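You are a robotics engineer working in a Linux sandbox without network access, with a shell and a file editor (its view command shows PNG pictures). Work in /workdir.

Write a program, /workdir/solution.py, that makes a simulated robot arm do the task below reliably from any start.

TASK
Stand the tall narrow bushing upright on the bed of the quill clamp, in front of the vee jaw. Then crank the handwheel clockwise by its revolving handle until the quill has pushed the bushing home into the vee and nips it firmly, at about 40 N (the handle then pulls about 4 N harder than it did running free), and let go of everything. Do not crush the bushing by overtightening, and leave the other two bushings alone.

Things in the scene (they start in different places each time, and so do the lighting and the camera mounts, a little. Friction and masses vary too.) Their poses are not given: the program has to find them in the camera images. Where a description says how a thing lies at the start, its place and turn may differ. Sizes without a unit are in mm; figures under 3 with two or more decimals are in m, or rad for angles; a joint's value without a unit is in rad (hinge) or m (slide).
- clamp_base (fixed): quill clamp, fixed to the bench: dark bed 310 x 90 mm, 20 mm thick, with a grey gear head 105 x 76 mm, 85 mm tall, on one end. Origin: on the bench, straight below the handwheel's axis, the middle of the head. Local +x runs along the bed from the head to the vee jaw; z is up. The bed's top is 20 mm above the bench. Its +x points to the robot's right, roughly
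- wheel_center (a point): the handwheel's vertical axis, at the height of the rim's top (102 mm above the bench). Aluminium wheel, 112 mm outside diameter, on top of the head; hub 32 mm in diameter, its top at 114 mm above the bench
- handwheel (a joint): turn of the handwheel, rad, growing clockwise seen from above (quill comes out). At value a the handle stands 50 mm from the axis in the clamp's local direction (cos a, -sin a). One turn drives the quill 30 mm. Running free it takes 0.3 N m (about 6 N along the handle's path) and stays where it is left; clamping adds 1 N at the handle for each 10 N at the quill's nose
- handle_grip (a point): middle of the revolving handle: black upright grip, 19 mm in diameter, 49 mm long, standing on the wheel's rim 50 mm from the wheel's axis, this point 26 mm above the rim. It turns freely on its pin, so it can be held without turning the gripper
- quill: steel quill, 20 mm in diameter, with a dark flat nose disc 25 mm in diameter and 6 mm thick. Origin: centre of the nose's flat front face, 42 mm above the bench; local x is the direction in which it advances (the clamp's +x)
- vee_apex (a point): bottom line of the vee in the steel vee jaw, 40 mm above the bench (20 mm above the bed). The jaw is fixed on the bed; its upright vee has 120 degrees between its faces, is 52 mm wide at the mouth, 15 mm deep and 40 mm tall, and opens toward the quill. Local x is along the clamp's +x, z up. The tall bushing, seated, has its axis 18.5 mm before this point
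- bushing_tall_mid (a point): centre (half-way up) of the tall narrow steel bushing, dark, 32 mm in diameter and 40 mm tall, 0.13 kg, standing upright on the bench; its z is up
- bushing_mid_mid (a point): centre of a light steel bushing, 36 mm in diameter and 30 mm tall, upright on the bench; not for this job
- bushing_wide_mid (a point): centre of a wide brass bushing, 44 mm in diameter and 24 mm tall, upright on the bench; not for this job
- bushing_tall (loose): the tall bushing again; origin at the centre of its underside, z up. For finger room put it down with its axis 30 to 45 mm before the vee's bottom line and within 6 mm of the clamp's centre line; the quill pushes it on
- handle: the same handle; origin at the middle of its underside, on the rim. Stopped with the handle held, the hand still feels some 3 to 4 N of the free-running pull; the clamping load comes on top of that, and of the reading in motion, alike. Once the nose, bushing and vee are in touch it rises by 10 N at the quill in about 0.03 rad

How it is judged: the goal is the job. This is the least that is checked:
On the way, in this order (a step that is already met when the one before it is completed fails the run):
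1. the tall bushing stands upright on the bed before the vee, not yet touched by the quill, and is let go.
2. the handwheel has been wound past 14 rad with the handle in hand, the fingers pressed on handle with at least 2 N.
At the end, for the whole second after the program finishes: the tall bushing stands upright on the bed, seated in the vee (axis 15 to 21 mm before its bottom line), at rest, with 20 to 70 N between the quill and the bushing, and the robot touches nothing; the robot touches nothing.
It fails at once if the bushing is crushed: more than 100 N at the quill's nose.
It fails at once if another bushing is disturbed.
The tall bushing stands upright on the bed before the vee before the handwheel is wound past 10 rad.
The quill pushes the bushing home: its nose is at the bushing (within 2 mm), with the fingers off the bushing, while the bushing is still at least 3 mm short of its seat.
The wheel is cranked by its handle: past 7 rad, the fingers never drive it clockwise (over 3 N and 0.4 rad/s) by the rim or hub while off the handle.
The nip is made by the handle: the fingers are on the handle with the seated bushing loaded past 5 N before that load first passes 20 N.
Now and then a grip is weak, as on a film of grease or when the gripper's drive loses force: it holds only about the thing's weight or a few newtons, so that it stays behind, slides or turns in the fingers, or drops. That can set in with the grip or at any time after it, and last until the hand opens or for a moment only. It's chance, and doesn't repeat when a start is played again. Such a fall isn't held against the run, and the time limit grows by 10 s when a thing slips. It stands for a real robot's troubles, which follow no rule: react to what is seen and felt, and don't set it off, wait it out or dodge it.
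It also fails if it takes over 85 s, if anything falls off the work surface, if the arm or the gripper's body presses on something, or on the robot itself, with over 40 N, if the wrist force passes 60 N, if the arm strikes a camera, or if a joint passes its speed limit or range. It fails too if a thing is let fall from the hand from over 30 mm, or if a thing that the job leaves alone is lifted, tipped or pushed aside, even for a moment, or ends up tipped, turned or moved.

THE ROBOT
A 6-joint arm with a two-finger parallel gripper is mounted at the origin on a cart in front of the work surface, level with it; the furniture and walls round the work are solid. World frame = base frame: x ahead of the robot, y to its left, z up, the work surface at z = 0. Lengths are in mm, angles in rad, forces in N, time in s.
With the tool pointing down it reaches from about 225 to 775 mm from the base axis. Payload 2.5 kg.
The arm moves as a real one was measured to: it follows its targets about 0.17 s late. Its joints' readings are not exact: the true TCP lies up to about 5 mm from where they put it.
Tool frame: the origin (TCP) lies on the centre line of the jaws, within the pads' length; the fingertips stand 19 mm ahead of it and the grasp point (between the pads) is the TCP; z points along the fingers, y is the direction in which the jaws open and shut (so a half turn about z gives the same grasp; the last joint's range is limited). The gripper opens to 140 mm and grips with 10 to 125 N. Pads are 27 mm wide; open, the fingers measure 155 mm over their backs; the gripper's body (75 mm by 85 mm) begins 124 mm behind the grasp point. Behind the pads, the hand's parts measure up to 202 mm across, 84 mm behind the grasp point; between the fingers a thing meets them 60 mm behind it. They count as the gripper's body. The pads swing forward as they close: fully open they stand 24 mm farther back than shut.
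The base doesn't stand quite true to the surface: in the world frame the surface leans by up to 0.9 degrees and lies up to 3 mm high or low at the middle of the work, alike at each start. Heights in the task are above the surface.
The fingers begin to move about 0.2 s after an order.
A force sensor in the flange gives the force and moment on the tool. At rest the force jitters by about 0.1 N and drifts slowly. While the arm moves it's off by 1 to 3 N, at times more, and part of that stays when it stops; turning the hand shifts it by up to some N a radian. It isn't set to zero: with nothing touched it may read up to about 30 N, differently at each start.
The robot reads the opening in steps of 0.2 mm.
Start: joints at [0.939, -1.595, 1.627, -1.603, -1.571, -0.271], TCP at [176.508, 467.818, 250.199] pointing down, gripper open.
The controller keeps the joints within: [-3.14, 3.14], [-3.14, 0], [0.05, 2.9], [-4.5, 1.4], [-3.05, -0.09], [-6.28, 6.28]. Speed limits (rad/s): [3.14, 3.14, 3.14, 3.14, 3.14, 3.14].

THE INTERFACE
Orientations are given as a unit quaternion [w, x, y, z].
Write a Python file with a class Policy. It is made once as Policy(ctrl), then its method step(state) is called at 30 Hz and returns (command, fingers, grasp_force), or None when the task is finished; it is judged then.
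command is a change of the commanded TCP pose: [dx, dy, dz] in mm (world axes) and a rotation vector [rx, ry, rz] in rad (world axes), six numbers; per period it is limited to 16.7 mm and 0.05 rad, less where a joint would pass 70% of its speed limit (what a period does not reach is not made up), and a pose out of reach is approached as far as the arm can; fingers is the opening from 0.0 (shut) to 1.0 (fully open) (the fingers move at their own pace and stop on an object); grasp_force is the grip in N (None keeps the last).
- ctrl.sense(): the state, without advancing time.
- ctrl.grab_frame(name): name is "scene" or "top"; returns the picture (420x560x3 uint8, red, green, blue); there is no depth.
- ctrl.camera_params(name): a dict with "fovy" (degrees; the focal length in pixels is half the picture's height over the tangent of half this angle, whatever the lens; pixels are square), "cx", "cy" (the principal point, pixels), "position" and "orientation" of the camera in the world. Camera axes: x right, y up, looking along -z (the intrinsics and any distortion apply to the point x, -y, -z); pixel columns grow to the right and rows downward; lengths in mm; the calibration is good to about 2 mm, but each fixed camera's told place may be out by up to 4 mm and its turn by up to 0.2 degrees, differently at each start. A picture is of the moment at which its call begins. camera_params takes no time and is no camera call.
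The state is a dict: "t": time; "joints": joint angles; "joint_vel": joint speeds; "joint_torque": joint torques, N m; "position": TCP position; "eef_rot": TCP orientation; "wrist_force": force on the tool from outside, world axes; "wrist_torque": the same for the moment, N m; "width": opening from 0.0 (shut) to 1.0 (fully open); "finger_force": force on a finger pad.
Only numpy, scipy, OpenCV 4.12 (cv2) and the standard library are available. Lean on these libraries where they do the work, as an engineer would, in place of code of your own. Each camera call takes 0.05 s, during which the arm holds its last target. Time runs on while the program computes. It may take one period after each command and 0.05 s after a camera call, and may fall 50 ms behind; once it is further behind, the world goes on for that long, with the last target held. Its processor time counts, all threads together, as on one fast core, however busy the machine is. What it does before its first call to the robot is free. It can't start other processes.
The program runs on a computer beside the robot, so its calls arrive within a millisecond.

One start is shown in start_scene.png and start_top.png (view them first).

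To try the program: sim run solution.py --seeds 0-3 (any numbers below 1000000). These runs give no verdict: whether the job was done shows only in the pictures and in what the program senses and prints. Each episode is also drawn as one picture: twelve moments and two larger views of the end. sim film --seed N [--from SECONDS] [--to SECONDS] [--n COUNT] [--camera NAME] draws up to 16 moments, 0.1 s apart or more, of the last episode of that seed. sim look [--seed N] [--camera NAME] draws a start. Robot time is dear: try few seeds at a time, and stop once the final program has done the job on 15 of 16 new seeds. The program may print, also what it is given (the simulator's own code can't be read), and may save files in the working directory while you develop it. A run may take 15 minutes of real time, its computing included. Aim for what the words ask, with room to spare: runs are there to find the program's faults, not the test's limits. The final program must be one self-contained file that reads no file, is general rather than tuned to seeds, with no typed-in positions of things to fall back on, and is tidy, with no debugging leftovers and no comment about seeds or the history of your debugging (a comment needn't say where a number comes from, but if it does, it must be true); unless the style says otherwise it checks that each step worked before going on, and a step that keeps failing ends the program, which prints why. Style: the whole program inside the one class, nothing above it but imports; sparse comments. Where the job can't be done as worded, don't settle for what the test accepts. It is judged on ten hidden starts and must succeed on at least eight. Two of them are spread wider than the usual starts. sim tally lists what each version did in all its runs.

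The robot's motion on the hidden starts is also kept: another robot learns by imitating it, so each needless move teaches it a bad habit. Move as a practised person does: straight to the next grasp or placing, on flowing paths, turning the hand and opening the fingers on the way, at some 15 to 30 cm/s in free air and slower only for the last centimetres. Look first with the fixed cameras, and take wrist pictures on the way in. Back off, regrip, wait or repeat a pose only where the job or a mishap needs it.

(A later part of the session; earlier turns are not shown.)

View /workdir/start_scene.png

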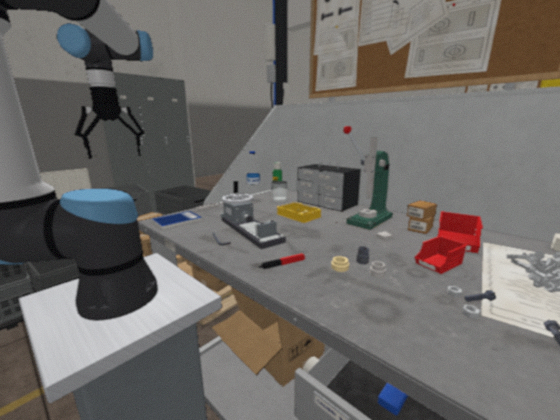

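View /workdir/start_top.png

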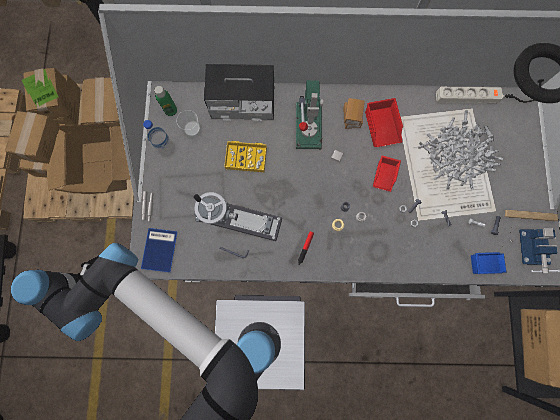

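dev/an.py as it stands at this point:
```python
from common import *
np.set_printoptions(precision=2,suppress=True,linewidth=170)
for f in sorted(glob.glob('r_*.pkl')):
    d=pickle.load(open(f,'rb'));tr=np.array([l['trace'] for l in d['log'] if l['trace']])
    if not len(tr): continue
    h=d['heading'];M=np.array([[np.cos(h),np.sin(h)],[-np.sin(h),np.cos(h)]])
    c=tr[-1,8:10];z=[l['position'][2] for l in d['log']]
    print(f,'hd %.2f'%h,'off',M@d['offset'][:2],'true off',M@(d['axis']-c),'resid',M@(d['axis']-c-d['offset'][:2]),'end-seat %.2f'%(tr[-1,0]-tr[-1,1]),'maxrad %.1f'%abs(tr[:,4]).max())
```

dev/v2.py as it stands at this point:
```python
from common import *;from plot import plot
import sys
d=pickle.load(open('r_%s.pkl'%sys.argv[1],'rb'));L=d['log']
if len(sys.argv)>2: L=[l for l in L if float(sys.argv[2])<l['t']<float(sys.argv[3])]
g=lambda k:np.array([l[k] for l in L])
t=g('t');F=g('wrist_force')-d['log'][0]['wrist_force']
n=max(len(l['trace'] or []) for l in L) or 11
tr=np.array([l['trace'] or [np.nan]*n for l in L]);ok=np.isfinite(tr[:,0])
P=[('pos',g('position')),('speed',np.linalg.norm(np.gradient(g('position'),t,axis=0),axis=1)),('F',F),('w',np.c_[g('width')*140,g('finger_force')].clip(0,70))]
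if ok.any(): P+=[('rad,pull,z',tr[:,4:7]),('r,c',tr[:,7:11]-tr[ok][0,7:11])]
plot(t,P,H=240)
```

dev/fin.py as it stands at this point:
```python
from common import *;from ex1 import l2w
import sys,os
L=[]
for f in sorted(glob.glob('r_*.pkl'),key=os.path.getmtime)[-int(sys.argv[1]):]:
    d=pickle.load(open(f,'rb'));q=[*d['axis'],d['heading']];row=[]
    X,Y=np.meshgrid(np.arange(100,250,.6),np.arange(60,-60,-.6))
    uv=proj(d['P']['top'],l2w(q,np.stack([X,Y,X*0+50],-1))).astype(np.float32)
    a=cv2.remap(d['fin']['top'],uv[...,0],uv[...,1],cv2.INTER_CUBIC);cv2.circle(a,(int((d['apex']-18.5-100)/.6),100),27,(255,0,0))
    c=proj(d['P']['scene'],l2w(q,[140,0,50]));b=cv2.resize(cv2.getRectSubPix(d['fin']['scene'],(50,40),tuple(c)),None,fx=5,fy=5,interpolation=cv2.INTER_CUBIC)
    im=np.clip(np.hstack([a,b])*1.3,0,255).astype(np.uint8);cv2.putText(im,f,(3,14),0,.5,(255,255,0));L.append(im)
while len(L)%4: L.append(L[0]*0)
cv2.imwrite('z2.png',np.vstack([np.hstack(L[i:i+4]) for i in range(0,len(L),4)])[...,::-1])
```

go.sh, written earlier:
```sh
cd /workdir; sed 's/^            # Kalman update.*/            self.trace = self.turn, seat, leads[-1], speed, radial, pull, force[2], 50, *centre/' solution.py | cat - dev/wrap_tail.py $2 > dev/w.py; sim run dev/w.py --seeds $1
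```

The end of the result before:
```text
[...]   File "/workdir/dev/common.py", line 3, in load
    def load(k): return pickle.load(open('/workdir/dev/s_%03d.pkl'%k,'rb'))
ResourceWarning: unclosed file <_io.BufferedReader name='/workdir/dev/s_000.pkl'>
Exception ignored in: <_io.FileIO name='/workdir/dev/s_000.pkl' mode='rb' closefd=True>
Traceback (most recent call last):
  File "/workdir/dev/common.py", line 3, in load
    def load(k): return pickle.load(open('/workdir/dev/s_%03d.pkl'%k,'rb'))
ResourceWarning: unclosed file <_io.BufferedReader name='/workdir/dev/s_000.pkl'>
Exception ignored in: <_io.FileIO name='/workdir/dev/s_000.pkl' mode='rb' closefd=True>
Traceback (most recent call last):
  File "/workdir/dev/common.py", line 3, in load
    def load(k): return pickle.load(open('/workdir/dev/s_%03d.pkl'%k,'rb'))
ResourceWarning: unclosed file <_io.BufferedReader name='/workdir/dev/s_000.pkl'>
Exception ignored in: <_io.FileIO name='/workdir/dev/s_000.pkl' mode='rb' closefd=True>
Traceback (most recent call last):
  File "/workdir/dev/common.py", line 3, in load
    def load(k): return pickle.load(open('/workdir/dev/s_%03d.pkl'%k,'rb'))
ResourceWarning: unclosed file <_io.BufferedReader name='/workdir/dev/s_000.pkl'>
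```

```bash
cd /workdir/dev; sed -i '/^import warnings/d' off3.py; sh go.sh 402,405; python3 an.py | tail -20; python3 v2.py 490_133 0 12; python3 fin.py 2; cd ..; sim film --seed 405 --from 2.4 --to 9.9 --n 16
```

View /workdir/dev/z.png

View /workdir/pics/part_4_405.png

```text
seed 402: ran (22.34 s, 0.06 s of it while the program computed)
  peaks (forces smoothed over 0.04 s; joint_speed as a share of its limit): {'wrist_N': 19.34, 'joint_speed': 0.28}
  printed:
    t 0.0 offset [0.8 3.6 0. ] at [177. 468. 250.]
    t 3.3 offset [-0.3  3.3  0. ] at [ 611. -135.  136.]
    t 6.0 offset [-2.   4.3  0. ] at [499. -57. 119.]
    Nipped at about 42 N
    log 490_133 t 20.9 apex 206.5
seed 405: ran (22.28 s, 0.07 s of it while the program computed)
  peaks (forces smoothed over 0.04 s; joint_speed as a share of its limit): {'wrist_N': 15.33, 'joint_speed': 0.36}
  printed:
    t 0.0 offset [ 0.7 -3.5  0. ] at [177. 468. 250.]
    t 3.5 offset [-1.  -2.2  0. ] at [ 635. -177.  138.]
    t 6.2 offset [ 1.  -4.2  0. ] at [504. -96. 119.]
    Nipped at about 44 N
    log 439_80 t 20.9 apex 202.0
seed 402 drawn, picture: /workdir/pics/film_114_402.png
seed 405 drawn, picture: /workdir/pics/film_114_405.png
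2 run
r_439_80.pkl hd -1.35 off [4.32 0.04] true off [ 4.39 -1.16] resid [ 0.07 -1.2 ] end-seat 0.09 maxrad 6.1
r_450_207.pkl hd -1.69 off [-2.2  2.4] true off [-1.83  3.06] resid [0.37 0.66] end-seat 0.07 maxrad 6.4
r_463_137.pkl hd -1.73 off [3.83 0.95] true off [3.95 1.39] resid [0.12 0.44] end-seat 0.02 maxrad 6.0
r_479_116.pkl hd -1.52 off [ 5.54 -2.41] true off [ 5.88 -2.48] resid [ 0.34 -0.07] end-seat 0.28 maxrad 6.1
r_480_31.pkl hd -1.54 off [2.19 3.51] true off [2.22 5.81] resid [0.03 2.3 ] end-seat 0.02 maxrad 5.8
r_482_228.pkl hd -1.50 off [-1.93  1.35] true off [-2.33  1.52] resid [-0.4   0.17] end-seat 0.26 maxrad 5.6
r_490_133.pkl hd -1.69 off [-4.   -2.51] true off [-5.05 -1.02] resid [-1.05  1.48] end-seat 0.19 maxrad 14.5
r_503_67.pkl hd -1.46 off [-0.2  -4.11] true off [ 1.09 -1.39] resid [1.28 2.72] end-seat -0.15 maxrad 13.8
r_518_137.pkl hd -1.49 off [4.09 0.09] true off [3.78 0.53] resid [-0.31  0.43] end-seat 0.26 maxrad 5.8
r_545_136.pkl hd -1.85 off [7.21 3.62] true off [6.57 3.98] resid [-0.64  0.36] end-seat 0.08 maxrad 4.9
r_562_57.pkl hd -1.60 off [1.13 3.86] true off [0.68 4.92] resid [-0.45  1.06] end-seat 0.12 maxrad 10.0
picture: /workdir/pics/part_4_405.png
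```

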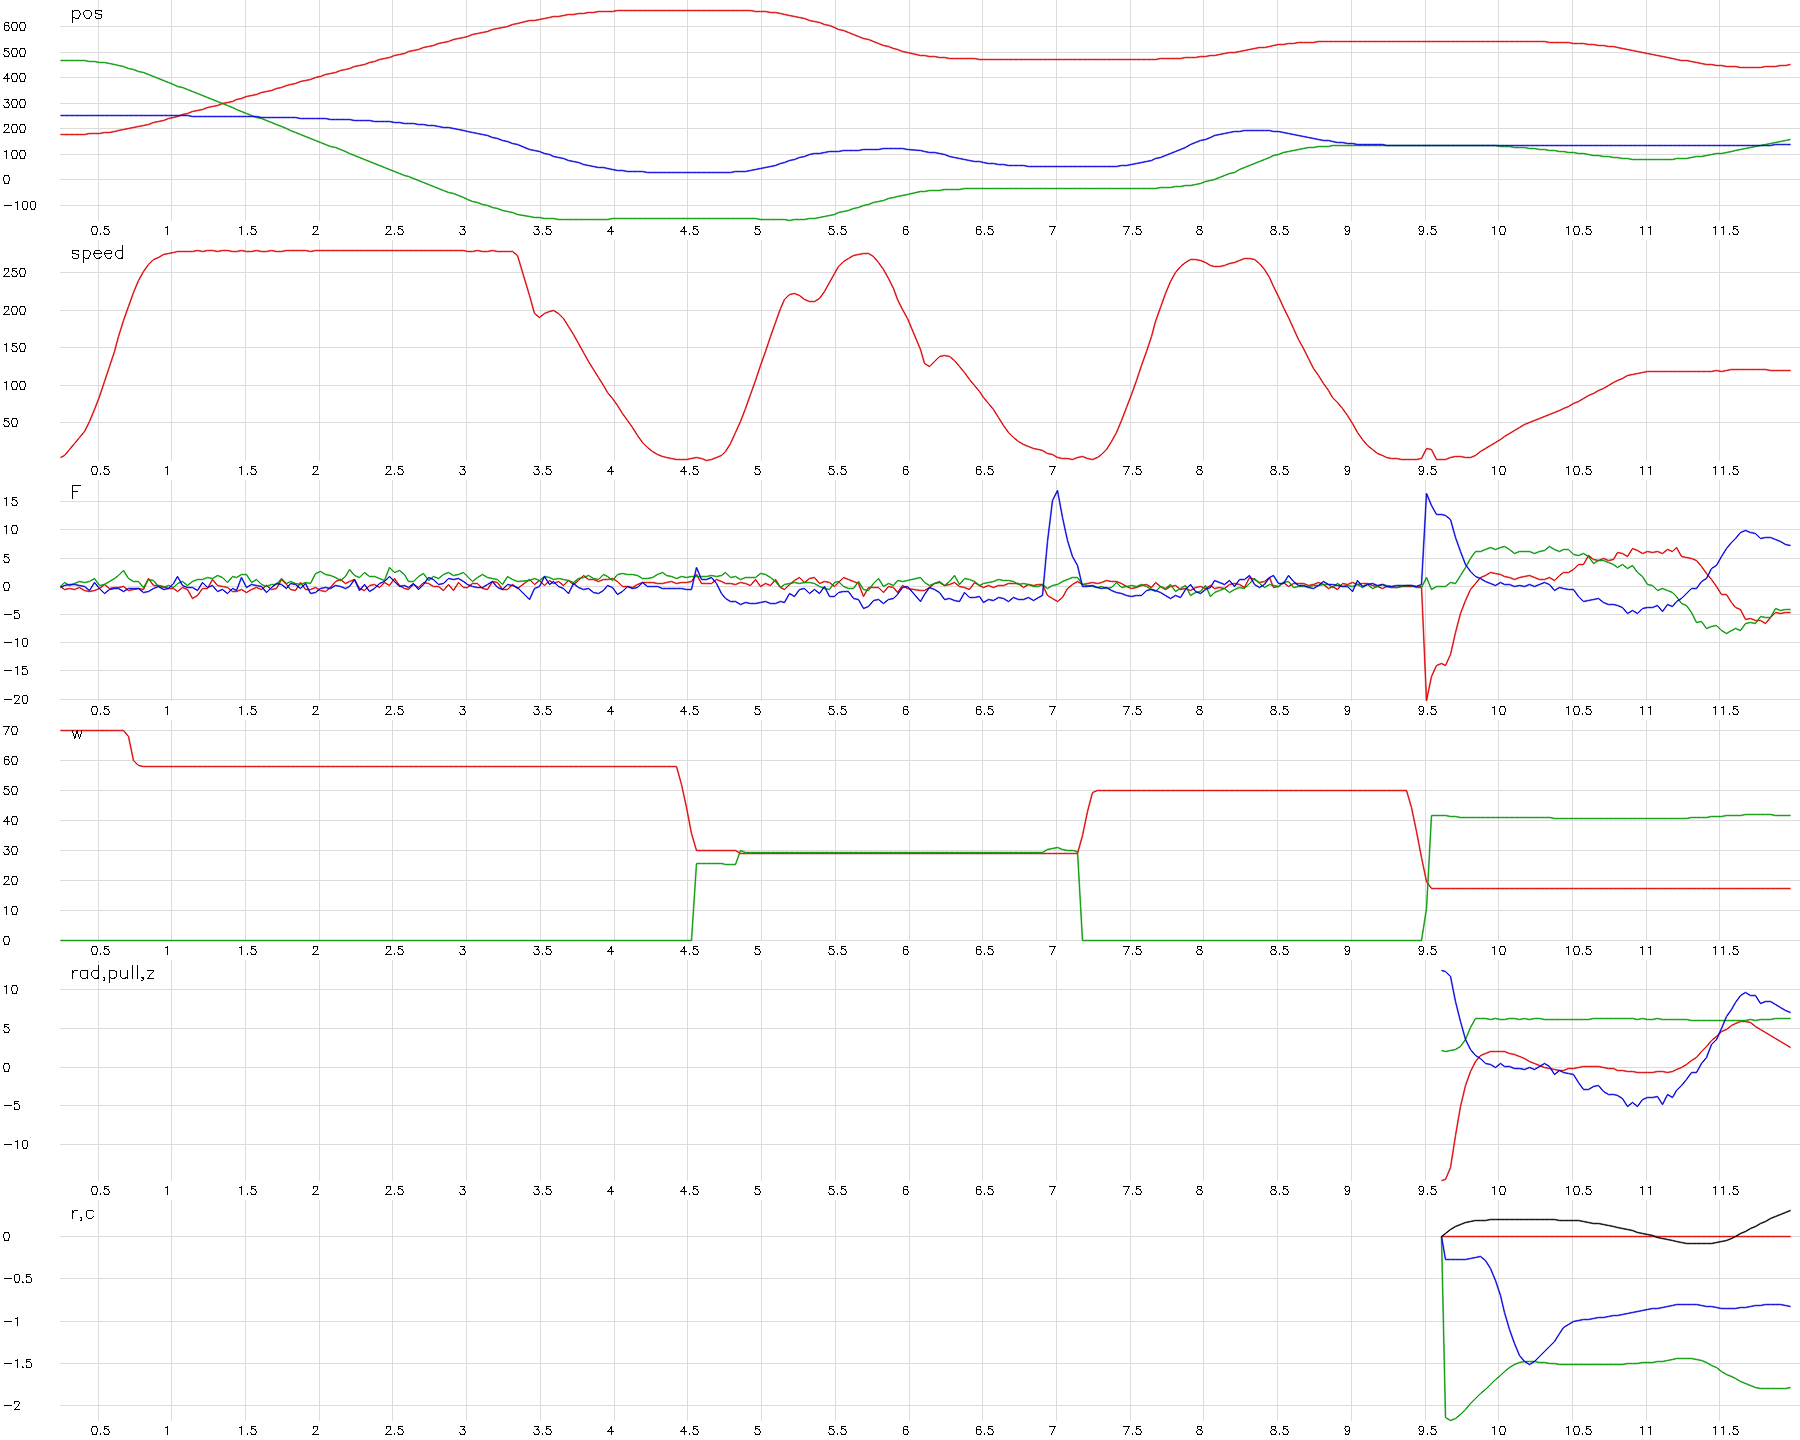

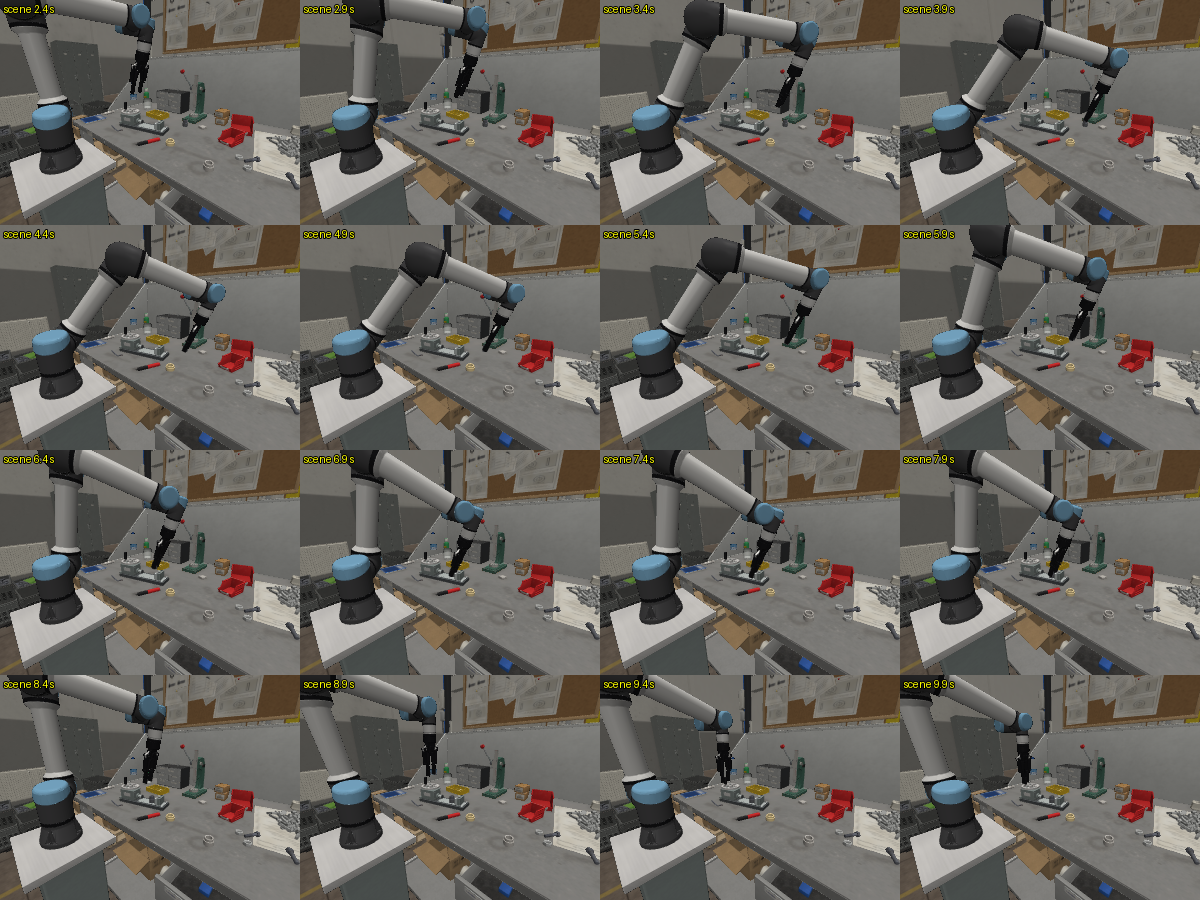

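```bash
cd /workdir; awk 'length>120{print FILENAME": "FNR}' solution.py; sh dev/go.sh 30 dev/drop.py | grep -v offset; md5sum solution.py; sim run solution.py --seeds 500-507 | grep -v "printed:"
```

```text
seed 30: ran (42.46 s, 0.11 s of it while the program computed)
  peaks (forces smoothed over 0.04 s; joint_speed as a share of its limit): {'wrist_N': 15.8, 'joint_speed': 0.51}
  printed:
    drop at 5.675
    The bushing slipped in the fingers
    t 7.7 refind (array([ 380.65942993, -352.17806667,    0.        ]), None)
    The bushing slipped in the fingers
    t 14.0 refind (array([ 380.58396048, -352.31488606,    0.        ]), None)
    handle fault 30.6417
    The handle slipped in the fingers
    Nipped at about 42 N
    after release: mm, extra [[0.0, -4.7], [0.1, -3.7], [0.2, -1.5], [0.3, 0.9], [0.4, 3.4], [0.6, 4.4], [1.0, 4.7], [1.2, 4.9], [1.3, 5.0], [1.3, 5.0]]
    log 479_116 t 41.0 apex 204.8
seed 30 drawn, picture: /workdir/pics/film_115_30.png
1 run
61d05d05cca51df387de1ac6672e84e9  solution.py
seed 500: ran (21.42 s, 0.07 s of it while the program computed)
  peaks (forces smoothed over 0.04 s; joint_speed as a share of its limit): {'wrist_N': 38.9, 'joint_speed': 0.37}
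    Nipped at about 40 N
seed 501: ran (25.32 s, 0.07 s of it while the program computed)
  peaks (forces smoothed over 0.04 s; joint_speed as a share of its limit): {'wrist_N': 11.93, 'joint_speed': 0.28}
    Nipped at about 37 N
seed 502: ran (23.02 s, 0.07 s of it while the program computed)
  peaks (forces smoothed over 0.04 s; joint_speed as a share of its limit): {'wrist_N': 12.52, 'joint_speed': 0.39}
    Nipped at about 37 N
seed 503: ran (21.12 s, 0.07 s of it while the program computed)
  peaks (forces smoothed over 0.04 s; joint_speed as a share of its limit): {'wrist_N': 13.16, 'joint_speed': 0.32}
    Nipped at about 39 N
seed 504: ran (21.07 s, 0.05 s of it while the program computed)
  peaks (forces smoothed over 0.04 s; joint_speed as a share of its limit): {'wrist_N': 12.52, 'joint_speed': 0.4}
    Nipped at about 40 N
seed 505: ran (21.42 s, 0.07 s of it while the program computed)
  peaks (forces smoothed over 0.04 s; joint_speed as a share of its limit): {'wrist_N': 11.47, 'joint_speed': 0.33}
    Nipped at about 43 N
seed 506: ran (21.02 s, 0.07 s of it while the program computed)
  peaks (forces smoothed over 0.04 s; joint_speed as a share of its limit): {'wrist_N': 15.5, 'joint_speed': 0.24}
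    Nipped at about 39 N
seed 507: ran (20.18 s, 0.07 s of it while the program computed)
  peaks (forces smoothed over 0.04 s; joint_speed as a share of its limit): {'wrist_N': 13.07, 'joint_speed': 0.3}
    Nipped at about 39 N
seed 500 drawn, picture: /workdir/pics/film_123_500.png
seed 501 drawn, picture: /workdir/pics/film_123_501.png
seed 502 drawn, picture: /workdir/pics/film_123_502.png
seed 503 drawn, picture: /workdir/pics/film_123_503.png
seed 504 drawn, picture: /workdir/pics/film_123_504.png
seed 505 drawn, picture: /workdir/pics/film_123_505.png
seed 506 drawn, picture: /workdir/pics/film_123_506.png
seed 507 drawn, picture: /workdir/pics/film_123_507.png
8 run
```

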